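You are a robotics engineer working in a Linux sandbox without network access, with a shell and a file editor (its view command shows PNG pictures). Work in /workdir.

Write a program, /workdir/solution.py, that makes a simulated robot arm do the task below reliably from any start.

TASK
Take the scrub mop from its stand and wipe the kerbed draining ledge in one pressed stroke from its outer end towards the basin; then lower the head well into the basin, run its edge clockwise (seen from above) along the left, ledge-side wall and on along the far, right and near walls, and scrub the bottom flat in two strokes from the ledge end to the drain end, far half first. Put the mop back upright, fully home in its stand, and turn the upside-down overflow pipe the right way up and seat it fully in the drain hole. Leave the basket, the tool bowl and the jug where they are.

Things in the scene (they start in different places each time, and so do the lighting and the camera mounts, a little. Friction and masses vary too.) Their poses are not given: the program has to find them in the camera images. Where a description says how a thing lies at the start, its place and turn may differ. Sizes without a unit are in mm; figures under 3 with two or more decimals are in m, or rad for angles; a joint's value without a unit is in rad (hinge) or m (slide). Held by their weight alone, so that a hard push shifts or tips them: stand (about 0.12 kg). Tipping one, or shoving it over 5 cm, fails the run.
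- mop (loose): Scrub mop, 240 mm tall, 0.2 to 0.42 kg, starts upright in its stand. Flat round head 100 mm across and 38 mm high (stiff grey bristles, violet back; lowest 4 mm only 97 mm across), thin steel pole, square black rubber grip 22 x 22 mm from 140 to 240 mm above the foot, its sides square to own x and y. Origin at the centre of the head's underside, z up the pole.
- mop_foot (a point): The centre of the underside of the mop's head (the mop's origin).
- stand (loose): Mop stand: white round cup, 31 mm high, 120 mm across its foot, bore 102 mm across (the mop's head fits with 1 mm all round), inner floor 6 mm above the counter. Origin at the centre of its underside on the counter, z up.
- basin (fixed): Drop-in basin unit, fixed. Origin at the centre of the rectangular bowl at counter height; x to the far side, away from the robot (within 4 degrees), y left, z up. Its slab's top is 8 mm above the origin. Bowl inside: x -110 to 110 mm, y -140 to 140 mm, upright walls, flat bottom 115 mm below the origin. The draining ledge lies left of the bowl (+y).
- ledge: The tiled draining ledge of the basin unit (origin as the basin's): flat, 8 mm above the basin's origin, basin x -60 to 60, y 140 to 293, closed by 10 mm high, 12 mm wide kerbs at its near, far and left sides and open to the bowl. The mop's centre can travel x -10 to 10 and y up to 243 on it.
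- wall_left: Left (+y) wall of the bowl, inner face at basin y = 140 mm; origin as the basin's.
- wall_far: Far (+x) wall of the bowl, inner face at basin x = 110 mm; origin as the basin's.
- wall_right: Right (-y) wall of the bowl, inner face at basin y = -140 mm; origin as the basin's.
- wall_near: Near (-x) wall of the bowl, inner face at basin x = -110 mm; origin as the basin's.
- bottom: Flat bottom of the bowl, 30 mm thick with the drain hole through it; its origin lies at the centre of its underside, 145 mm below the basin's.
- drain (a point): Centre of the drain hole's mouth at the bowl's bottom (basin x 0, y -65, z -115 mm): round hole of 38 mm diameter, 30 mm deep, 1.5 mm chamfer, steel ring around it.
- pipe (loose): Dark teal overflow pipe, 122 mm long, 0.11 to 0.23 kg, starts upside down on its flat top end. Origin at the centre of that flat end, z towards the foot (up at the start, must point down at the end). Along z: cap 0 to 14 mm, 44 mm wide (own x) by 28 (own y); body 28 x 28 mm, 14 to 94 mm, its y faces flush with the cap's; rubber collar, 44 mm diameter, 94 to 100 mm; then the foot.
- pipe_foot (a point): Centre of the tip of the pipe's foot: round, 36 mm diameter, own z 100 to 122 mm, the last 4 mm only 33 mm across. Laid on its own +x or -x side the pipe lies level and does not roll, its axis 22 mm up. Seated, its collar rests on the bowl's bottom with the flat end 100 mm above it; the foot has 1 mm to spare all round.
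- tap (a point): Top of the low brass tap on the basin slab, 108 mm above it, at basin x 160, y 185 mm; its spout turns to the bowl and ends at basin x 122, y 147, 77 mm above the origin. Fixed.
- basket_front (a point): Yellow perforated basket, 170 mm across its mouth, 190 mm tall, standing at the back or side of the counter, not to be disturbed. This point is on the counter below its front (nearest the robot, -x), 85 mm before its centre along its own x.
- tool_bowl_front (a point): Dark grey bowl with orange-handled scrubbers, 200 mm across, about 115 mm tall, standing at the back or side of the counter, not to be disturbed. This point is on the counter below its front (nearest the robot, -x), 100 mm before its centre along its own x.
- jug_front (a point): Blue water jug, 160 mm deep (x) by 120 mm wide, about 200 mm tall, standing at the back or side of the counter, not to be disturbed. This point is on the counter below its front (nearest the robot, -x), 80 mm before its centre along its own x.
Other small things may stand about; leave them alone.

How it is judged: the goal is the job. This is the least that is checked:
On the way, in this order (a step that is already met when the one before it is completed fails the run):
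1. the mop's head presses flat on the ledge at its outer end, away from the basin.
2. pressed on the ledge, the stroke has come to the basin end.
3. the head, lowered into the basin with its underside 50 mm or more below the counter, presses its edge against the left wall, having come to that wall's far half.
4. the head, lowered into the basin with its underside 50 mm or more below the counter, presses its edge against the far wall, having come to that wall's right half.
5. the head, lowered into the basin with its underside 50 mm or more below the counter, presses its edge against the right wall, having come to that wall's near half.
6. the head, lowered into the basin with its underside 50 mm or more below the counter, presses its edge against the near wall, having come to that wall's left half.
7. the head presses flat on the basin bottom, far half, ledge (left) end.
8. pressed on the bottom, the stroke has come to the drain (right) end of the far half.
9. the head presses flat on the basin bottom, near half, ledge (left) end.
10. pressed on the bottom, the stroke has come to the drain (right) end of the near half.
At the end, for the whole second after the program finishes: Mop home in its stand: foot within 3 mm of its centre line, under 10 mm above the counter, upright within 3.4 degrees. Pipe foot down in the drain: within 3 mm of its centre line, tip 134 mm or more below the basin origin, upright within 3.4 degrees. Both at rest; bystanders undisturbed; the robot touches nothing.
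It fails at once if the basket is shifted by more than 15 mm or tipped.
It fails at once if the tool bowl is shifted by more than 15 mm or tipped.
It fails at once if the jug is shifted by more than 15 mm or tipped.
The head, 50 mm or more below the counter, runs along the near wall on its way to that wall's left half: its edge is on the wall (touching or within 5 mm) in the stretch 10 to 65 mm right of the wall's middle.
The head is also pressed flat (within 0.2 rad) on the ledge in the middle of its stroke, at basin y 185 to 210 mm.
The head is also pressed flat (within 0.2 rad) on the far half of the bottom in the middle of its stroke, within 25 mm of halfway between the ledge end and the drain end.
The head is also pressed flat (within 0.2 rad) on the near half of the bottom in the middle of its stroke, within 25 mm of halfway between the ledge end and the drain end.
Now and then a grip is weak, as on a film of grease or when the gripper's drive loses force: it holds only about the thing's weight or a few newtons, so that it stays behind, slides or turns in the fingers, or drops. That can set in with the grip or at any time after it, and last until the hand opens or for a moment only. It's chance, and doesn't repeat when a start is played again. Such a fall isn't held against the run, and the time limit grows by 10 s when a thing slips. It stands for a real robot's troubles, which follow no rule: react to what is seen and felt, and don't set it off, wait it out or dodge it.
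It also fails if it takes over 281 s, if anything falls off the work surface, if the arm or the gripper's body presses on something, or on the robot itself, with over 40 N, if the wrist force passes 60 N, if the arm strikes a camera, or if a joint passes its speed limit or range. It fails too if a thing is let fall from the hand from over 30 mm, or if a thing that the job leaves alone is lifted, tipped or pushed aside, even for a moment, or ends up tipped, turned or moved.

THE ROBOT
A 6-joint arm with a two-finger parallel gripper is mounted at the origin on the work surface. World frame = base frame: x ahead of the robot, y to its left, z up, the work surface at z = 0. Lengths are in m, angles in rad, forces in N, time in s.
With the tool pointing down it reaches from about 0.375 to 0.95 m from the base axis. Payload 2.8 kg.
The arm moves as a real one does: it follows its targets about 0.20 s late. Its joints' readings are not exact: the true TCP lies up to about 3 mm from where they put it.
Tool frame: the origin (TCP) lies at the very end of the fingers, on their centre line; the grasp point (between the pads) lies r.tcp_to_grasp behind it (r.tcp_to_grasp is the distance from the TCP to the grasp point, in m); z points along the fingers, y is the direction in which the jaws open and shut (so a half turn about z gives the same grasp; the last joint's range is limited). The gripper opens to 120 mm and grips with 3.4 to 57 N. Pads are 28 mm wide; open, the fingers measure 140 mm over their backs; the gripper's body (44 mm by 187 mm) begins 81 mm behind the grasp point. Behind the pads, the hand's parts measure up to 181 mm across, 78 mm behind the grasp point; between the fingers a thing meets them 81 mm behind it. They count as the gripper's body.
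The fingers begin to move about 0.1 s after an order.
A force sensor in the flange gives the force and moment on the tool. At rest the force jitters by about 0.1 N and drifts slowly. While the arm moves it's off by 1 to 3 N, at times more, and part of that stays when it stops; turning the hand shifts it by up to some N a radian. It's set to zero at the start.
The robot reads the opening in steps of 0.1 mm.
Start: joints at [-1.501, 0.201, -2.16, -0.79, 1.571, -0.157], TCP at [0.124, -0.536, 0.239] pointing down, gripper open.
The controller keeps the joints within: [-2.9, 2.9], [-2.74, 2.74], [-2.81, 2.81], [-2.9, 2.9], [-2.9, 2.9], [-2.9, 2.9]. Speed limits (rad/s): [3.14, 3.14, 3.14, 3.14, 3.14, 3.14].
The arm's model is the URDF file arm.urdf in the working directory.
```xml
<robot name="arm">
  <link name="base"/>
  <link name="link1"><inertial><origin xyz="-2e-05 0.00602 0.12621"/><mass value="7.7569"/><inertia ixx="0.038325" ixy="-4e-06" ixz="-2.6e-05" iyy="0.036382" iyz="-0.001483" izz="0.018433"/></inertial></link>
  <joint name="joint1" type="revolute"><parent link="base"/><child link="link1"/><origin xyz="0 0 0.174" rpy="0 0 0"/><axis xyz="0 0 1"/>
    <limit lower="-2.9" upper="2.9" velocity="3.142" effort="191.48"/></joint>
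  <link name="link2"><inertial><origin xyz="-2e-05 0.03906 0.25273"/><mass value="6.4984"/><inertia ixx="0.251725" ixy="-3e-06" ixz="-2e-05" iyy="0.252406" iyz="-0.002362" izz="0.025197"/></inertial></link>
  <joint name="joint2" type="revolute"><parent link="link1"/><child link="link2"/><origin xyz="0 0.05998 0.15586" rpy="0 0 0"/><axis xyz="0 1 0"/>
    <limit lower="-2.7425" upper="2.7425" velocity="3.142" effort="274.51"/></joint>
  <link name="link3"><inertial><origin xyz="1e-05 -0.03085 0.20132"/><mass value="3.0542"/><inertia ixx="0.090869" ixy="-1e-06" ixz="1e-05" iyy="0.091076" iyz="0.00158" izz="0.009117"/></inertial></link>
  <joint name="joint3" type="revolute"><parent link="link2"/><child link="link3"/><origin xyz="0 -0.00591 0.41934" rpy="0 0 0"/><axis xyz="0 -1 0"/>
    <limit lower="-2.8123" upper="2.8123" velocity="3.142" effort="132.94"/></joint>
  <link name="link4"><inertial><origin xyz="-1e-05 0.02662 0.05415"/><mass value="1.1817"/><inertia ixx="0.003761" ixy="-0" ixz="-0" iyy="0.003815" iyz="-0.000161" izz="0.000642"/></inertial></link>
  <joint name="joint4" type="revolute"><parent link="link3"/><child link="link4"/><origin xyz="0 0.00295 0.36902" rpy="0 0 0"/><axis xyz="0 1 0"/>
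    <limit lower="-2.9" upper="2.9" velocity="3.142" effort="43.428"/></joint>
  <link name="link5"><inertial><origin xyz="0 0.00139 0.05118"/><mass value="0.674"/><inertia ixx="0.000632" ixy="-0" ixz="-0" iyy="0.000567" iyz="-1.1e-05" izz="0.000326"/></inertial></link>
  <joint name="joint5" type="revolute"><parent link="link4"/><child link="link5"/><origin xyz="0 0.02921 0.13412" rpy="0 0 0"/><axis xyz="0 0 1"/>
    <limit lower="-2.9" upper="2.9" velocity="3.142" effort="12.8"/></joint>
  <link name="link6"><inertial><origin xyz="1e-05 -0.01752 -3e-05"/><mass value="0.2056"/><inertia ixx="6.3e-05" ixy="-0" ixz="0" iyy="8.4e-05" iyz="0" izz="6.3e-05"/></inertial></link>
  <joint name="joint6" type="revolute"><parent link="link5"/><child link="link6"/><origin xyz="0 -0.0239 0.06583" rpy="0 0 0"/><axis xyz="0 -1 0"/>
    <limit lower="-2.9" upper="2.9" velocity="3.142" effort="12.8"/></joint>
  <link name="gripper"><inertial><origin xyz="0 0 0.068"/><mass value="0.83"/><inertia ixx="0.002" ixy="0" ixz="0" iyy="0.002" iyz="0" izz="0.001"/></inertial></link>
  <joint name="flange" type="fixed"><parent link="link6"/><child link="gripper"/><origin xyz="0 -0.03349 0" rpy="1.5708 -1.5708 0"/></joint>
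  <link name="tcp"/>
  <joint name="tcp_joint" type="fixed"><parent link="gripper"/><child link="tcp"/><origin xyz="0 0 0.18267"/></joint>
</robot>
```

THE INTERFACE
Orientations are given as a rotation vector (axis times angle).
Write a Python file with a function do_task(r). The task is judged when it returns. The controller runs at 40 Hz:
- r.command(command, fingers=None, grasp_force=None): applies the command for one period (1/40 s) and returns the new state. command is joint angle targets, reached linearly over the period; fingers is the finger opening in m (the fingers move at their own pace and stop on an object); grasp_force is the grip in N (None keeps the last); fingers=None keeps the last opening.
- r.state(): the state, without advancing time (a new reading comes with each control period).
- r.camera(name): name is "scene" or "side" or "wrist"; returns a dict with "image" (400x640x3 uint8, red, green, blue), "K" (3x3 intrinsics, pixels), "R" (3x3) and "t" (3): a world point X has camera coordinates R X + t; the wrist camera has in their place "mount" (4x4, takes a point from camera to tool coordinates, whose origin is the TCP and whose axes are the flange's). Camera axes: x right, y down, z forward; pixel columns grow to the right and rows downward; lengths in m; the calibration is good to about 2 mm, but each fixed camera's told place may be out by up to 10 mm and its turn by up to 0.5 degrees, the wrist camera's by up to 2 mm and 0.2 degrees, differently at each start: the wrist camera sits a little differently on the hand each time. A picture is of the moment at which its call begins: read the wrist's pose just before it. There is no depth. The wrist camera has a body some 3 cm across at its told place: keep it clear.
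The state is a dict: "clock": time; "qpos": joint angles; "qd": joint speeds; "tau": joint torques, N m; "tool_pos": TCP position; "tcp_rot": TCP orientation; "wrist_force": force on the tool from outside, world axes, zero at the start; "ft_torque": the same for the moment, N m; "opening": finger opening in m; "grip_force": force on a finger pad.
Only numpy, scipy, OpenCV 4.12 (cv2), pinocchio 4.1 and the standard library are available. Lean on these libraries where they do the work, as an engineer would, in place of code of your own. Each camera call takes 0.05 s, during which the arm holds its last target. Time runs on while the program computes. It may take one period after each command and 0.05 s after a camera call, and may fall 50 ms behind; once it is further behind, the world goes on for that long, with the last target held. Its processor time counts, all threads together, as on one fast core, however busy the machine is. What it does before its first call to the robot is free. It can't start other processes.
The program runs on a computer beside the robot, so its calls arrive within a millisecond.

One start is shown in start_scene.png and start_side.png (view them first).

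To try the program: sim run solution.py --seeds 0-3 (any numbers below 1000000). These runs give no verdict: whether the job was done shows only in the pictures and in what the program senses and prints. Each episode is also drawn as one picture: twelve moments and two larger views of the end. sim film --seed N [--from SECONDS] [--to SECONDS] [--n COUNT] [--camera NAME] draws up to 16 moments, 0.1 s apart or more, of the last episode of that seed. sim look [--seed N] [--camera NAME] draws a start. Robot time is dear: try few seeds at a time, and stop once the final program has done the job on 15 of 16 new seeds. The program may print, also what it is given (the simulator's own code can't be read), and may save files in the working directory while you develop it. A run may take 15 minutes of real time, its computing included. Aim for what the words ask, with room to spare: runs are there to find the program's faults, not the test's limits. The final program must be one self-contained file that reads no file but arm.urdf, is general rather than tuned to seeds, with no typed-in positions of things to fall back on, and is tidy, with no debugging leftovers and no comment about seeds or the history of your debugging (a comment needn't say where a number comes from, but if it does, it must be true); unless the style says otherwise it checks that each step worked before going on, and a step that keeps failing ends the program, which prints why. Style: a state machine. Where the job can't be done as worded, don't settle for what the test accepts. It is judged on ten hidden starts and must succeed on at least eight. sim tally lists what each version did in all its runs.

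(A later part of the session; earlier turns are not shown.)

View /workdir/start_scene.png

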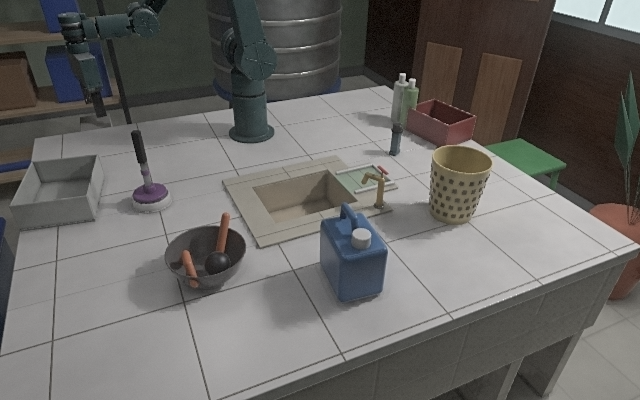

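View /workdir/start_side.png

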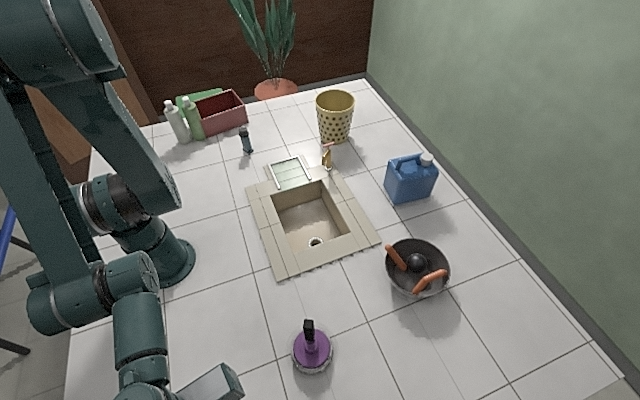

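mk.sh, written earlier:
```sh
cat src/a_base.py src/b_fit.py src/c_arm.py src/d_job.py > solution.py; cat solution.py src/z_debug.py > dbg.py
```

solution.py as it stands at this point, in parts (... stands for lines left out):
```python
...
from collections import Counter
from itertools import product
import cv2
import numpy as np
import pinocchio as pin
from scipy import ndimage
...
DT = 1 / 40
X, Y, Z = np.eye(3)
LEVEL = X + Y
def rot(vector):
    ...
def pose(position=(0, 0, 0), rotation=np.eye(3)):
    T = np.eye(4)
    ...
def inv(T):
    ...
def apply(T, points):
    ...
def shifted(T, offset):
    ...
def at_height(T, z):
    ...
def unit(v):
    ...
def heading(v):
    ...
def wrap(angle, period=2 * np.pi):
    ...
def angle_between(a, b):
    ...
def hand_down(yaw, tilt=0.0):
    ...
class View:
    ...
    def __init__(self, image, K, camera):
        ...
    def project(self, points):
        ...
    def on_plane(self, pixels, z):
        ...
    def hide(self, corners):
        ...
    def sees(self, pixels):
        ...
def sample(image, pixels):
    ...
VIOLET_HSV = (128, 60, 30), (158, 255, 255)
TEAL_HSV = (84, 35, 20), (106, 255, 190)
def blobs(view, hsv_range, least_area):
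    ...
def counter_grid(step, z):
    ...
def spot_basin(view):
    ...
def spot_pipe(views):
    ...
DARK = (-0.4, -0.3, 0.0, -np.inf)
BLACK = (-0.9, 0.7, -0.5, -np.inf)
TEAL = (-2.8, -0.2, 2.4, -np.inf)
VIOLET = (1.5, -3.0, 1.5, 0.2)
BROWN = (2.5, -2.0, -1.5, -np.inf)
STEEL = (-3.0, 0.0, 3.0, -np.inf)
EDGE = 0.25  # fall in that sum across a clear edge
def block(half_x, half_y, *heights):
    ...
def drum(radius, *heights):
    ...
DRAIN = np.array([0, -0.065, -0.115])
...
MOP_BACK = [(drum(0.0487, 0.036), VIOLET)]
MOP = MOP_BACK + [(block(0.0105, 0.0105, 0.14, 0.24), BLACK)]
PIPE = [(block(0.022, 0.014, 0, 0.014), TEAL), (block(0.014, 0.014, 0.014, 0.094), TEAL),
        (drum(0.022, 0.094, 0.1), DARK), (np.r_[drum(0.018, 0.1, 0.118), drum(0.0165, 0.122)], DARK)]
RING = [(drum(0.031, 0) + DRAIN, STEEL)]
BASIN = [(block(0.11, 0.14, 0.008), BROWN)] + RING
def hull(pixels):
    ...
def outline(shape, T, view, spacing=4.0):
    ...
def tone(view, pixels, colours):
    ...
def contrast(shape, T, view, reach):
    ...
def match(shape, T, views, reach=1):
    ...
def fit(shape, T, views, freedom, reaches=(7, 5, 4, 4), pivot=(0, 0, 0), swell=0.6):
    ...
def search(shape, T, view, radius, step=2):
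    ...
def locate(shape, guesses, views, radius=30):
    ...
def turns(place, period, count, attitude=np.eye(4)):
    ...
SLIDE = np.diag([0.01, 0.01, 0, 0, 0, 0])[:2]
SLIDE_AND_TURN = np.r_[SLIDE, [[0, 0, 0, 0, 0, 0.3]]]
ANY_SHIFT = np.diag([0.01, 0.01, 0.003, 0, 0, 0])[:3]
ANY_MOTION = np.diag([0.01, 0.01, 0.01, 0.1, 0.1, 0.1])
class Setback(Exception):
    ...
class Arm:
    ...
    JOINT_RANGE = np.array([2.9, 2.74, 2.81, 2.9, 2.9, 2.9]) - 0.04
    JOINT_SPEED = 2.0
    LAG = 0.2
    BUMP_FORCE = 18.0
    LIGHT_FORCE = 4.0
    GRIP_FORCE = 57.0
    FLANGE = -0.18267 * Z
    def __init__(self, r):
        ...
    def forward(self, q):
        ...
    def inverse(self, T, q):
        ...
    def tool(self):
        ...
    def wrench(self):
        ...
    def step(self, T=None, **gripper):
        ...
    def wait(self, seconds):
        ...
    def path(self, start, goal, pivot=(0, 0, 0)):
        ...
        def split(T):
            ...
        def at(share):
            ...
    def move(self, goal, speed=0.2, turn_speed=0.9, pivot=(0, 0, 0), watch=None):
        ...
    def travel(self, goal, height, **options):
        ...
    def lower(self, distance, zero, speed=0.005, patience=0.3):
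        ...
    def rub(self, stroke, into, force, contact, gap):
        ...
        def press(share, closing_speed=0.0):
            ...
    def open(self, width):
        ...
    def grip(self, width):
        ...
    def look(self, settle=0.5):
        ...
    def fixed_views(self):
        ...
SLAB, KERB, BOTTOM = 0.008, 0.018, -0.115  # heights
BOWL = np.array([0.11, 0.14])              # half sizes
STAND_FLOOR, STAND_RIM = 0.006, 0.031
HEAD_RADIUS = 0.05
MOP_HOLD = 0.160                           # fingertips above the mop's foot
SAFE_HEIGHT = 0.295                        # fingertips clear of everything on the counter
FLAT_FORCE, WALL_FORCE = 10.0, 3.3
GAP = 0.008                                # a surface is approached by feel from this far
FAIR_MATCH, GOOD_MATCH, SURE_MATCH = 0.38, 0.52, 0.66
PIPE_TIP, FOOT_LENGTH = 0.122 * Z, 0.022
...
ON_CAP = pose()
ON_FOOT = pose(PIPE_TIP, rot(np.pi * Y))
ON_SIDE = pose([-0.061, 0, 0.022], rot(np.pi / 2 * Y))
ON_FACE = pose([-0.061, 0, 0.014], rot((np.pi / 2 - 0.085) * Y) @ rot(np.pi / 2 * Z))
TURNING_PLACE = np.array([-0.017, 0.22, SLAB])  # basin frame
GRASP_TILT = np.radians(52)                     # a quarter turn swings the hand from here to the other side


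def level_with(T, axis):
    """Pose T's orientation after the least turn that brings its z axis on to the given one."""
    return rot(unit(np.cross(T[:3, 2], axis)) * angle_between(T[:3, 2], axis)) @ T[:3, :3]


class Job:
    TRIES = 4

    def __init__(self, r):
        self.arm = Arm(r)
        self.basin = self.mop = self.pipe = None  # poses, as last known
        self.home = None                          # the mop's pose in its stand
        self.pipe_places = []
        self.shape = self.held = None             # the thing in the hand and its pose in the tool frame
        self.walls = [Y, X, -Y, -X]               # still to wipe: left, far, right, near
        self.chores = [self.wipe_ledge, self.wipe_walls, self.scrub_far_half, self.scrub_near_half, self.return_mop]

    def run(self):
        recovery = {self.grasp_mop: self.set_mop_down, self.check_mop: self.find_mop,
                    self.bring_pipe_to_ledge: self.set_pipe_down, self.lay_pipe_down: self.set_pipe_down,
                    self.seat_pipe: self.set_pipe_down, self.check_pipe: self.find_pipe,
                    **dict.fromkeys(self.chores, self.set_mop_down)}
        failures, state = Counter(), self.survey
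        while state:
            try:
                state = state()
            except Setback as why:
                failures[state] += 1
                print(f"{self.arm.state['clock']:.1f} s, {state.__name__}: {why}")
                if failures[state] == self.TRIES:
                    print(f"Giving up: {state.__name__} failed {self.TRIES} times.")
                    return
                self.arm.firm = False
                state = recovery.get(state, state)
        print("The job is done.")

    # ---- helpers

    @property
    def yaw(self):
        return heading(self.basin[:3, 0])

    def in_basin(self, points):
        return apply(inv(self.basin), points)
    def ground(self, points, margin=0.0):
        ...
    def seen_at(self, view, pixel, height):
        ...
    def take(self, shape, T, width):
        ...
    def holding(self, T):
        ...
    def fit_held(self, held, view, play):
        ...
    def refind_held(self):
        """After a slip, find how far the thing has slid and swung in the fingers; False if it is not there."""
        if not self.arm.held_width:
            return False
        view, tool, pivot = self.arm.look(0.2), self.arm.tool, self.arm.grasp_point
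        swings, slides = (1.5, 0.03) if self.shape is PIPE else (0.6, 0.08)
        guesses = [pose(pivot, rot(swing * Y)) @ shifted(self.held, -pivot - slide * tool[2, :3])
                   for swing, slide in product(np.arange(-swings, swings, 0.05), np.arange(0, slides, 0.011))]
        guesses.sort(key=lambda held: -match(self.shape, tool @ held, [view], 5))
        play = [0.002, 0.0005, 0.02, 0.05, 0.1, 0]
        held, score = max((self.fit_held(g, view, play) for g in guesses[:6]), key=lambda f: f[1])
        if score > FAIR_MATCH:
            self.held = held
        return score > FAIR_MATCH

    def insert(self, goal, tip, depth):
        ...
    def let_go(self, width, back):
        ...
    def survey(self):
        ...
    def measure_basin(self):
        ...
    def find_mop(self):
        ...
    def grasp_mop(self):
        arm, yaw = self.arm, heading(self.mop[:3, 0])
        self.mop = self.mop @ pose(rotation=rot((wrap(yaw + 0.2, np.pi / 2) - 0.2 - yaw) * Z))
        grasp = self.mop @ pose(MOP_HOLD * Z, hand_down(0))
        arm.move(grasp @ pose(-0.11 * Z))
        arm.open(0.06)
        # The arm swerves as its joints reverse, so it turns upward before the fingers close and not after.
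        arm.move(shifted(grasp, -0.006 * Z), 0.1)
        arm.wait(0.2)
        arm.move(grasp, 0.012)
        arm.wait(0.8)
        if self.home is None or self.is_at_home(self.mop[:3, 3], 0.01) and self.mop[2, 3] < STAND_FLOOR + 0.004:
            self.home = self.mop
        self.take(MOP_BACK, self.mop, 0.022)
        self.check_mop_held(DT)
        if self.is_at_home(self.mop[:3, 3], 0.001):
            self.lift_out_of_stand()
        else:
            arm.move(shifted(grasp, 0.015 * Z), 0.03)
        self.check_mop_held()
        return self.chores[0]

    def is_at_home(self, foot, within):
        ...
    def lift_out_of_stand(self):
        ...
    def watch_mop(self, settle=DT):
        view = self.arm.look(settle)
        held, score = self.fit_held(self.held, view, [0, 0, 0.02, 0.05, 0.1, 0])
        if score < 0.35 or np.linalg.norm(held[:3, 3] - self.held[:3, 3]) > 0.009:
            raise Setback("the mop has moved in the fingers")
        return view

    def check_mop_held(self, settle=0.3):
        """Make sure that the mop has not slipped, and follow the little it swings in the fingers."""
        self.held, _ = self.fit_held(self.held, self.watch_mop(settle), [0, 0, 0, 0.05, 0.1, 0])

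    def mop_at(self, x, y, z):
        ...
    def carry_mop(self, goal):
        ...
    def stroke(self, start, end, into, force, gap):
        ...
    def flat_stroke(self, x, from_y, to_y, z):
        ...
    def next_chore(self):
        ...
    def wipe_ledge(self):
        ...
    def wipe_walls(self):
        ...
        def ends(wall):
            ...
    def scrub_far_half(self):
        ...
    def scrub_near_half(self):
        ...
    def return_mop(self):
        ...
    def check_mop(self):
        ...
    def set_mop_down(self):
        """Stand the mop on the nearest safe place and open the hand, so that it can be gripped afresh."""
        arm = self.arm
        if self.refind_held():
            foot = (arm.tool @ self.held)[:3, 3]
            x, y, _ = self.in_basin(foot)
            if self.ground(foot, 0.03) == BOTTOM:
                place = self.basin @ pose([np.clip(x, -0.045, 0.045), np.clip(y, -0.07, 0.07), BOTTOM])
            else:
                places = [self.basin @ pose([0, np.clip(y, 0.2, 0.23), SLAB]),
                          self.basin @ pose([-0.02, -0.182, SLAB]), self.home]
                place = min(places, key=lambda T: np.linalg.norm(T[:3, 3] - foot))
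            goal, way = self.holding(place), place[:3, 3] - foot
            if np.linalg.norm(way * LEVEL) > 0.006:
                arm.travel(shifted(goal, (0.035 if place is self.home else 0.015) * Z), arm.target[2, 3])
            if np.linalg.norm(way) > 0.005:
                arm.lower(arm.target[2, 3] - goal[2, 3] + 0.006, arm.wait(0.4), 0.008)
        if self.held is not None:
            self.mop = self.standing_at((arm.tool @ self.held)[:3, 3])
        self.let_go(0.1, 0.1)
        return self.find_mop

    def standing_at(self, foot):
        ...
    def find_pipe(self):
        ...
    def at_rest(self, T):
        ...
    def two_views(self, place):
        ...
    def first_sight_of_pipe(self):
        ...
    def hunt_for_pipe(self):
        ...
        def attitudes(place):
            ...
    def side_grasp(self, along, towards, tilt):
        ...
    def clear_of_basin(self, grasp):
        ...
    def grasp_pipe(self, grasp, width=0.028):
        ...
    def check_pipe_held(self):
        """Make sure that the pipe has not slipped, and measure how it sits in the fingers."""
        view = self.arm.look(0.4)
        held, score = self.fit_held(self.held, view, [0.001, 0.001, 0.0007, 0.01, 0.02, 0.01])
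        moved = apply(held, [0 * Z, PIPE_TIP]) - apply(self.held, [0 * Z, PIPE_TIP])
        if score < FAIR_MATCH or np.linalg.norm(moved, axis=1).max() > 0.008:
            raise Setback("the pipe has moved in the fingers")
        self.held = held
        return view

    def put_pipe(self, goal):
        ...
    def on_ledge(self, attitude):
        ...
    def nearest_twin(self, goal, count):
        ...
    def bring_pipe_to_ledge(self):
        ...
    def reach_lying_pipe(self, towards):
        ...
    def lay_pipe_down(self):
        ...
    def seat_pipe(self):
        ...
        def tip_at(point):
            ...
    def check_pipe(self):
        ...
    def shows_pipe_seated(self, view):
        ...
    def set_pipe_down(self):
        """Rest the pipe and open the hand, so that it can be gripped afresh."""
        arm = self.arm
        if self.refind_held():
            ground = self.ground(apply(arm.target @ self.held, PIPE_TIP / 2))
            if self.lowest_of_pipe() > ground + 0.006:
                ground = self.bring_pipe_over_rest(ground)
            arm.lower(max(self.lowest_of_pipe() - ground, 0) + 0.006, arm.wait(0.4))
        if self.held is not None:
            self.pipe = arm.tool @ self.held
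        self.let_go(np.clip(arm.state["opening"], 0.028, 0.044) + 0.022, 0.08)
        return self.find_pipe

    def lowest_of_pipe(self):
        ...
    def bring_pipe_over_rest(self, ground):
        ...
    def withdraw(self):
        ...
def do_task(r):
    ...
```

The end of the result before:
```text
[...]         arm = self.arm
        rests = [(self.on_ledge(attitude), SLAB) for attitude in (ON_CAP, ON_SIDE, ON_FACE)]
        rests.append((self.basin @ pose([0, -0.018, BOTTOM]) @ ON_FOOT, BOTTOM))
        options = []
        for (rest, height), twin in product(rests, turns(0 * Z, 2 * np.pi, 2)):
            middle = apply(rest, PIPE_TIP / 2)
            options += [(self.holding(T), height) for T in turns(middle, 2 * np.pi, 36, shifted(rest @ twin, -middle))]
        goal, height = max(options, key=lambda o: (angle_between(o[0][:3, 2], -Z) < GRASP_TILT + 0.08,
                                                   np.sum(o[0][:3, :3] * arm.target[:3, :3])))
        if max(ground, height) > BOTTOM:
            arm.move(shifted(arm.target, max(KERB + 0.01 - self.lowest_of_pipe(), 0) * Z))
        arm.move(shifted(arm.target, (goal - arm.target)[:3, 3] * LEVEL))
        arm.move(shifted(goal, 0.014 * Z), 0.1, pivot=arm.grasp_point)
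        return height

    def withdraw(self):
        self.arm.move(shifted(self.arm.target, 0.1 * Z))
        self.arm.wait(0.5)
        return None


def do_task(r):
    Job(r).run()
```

```bash
cd /workdir; python3 - <<'E'
def sub(a,b):
    global s
    assert a in s,a; s=s.replace(a,b)
s=open('src/d_job.py').read()
sub('''    @property
    def yaw(self):
        return heading(self.basin[:3, 0])

''','')
sub('''in the fingers; False if it is not there."""
        if not self.arm.held_width:
            return False
''','''in the fingers."""
''')
sub("        return score > FAIR_MATCH\n","")
sub("        if self.refind_held():\n","        if arm.held_width:\n            self.refind_held()\n")
sub("score < 0.35 or","score < FAIR_MATCH or")
sub("if self.home is None or self.is_at_home(self.mop[:3, 3], 0.01) and self.mop[2, 3] < STAND_FLOOR + 0.004:","if self.home is None or (self.is_at_home(self.mop[:3, 3], 0.01) and self.mop[2, 3] < STAND_FLOOR + 0.004):")
sub("class Job:\n",'class Job:\n    """The state machine, and what it knows of the scene."""\n\n')
open('src/d_job.py','w').write(s)
E
sh mk.sh; awk 'length>120' solution.py; sed -n '1,/^# -* the job/p' solution.py | grep -n '#\|"""' ; sim run solution.py --seeds 100-107 | grep -v printed | sed 's/(forces.*limit)//'
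```

```text
1:"""Mop a basin's ledge, walls and bottom, put the mop back, and seat the overflow pipe in the drain.
6:"""
22:# ---------------------------------------------------------------- geometry
67:    """Tool orientation with the camera side towards yaw and the fingers swung by tilt towards that side."""
72:    """A picture with the pose of the camera that took it."""
86:        """Where the rays through the pixels meet the level plane at height z."""
93:        """Mark what lies behind a convex body as unseen."""
103:    """Bilinear samples of an image at a two-dimensional array of pixels."""
107:# ---------------------------------------------------------------- rough finding
114:    """Centres of the patches of a colour, largest first."""
127:    """Rough basin pose: the bowl-sized rectangle that is darker and browner inside than outside on all sides."""
148:    """Places, likeliest first, where the views show a dark, bluish, pipe-sized column with lighter flanks."""
165:# ---------------------------------------------------------------- fitting outlines to wrist pictures
167:# A colour is three weights on log(red, green, blue) and a floor; the sum is higher inside a part than around it.
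174:EDGE = 0.25  # fall in that sum across a clear edge
187:# A shape is a list of convex parts: (corners, colour). Flat parts hide nothing.
197:    """Indices of the convex hull's corners, with each side's vector and outward normal."""
204:    """Points on the shape (own frame) that make its visible outline, and their outward normals in the picture."""
227:    """How much of its own colour each row of pixels shows."""
232:    """The outline, and the fall in its colour across it at every half pixel within reach."""
243:    """Share of the outline that has an edge of the right colour within reach."""
249:    """Move pose T until the outline lies on the pictures' edges; returns the pose and its match.
253:    """
269:        gap, weight = np.concatenate(gaps), np.concatenate(weights) / 6  # neighbouring points err together
282:    """Slide pose T level to where its outline, shifted by up to radius pixels, matches best."""
298:    """The best of several guessed resting poses, slid and turned to fit the views, and its match."""
304:    """Poses at evenly spaced headings about the vertical through a place."""
314:# ---------------------------------------------------------------- the arm
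317:    """A step did not work."""
321:    """Cartesian motion, force control and the wrist camera."""
364:        """One control period."""
376:        """Hold still; returns the mean wrench over the last moments."""
384:        """Poses by share of the way: the pivot goes straight, and the hand turns within its last joint's range."""
399:        """Smooth free motion that backs off if it meets something; watch is called every so often."""
421:        """Move to the goal with the fingertips at a given height or above on the way over."""
430:        """Go down by feel, giving way sideways, until something bears a light force and does not yield.
433:        """
448:        """Press a held thing on the surface that lies a gap away, slide it along under force control, and let up."""
458:            # A sideways force shows more exactly in its moment about the flange than in the force reading.
487:        """Close lightly, then firmly, on a thing of the given width; open and close anew if the grip feels weak."""
505:        """A wrist picture, with the fingers masked."""
519:# ---------------------------------------------------------------- the job
seed 100: ran (165.45 s)
  peaks : {'wrist_N': 18.64, 'joint_speed': 0.62}
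    134.8 s: the grip feels weak, gripping anew
    The job is done.
seed 101: ran (187.95 s)
  peaks : {'wrist_N': 16.52, 'joint_speed': 0.62}
    45.5 s, wipe_walls: the mop has moved in the fingers
    The job is done.
seed 102: ran (166.42 s)
  peaks : {'wrist_N': 17.87, 'joint_speed': 0.62}
    The job is done.
seed 103: ran (167.02 s)
  peaks : {'wrist_N': 17.05, 'joint_speed': 0.62}
    18.8 s: the grip feels weak, gripping anew
    The job is done.
seed 104: ran (163.0 s)
  peaks : {'wrist_N': 18.47, 'joint_speed': 0.62}
    The job is done.
seed 105: ran (166.97 s)
  peaks : {'wrist_N': 18.17, 'joint_speed': 0.62}
    The job is done.
seed 106: ran (168.23 s, 0.13 s of it while the program computed)
  peaks : {'wrist_N': 17.19, 'joint_speed': 0.62}
    18.1 s: the grip feels weak, gripping anew
    123.2 s, bring_pipe_to_ledge: the grip went weak
    151.3 s: the grip feels weak, gripping anew
    The job is done.
seed 107: ran (167.15 s)
  peaks : {'wrist_N': 17.57, 'joint_speed': 0.62}
    The job is done.
seed 100 drawn, picture: /workdir/pics/film_52_100.png
seed 101 drawn, picture: /workdir/pics/film_52_101.png
seed 102 drawn, picture: /workdir/pics/film_52_102.png
seed 103 drawn, picture: /workdir/pics/film_52_103.png
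seed 104 drawn, picture: /workdir/pics/film_52_104.png
seed 105 drawn, picture: /workdir/pics/film_52_105.png
seed 106 drawn, picture: /workdir/pics/film_52_106.png
seed 107 drawn, picture: /workdir/pics/film_52_107.png
8 run
```

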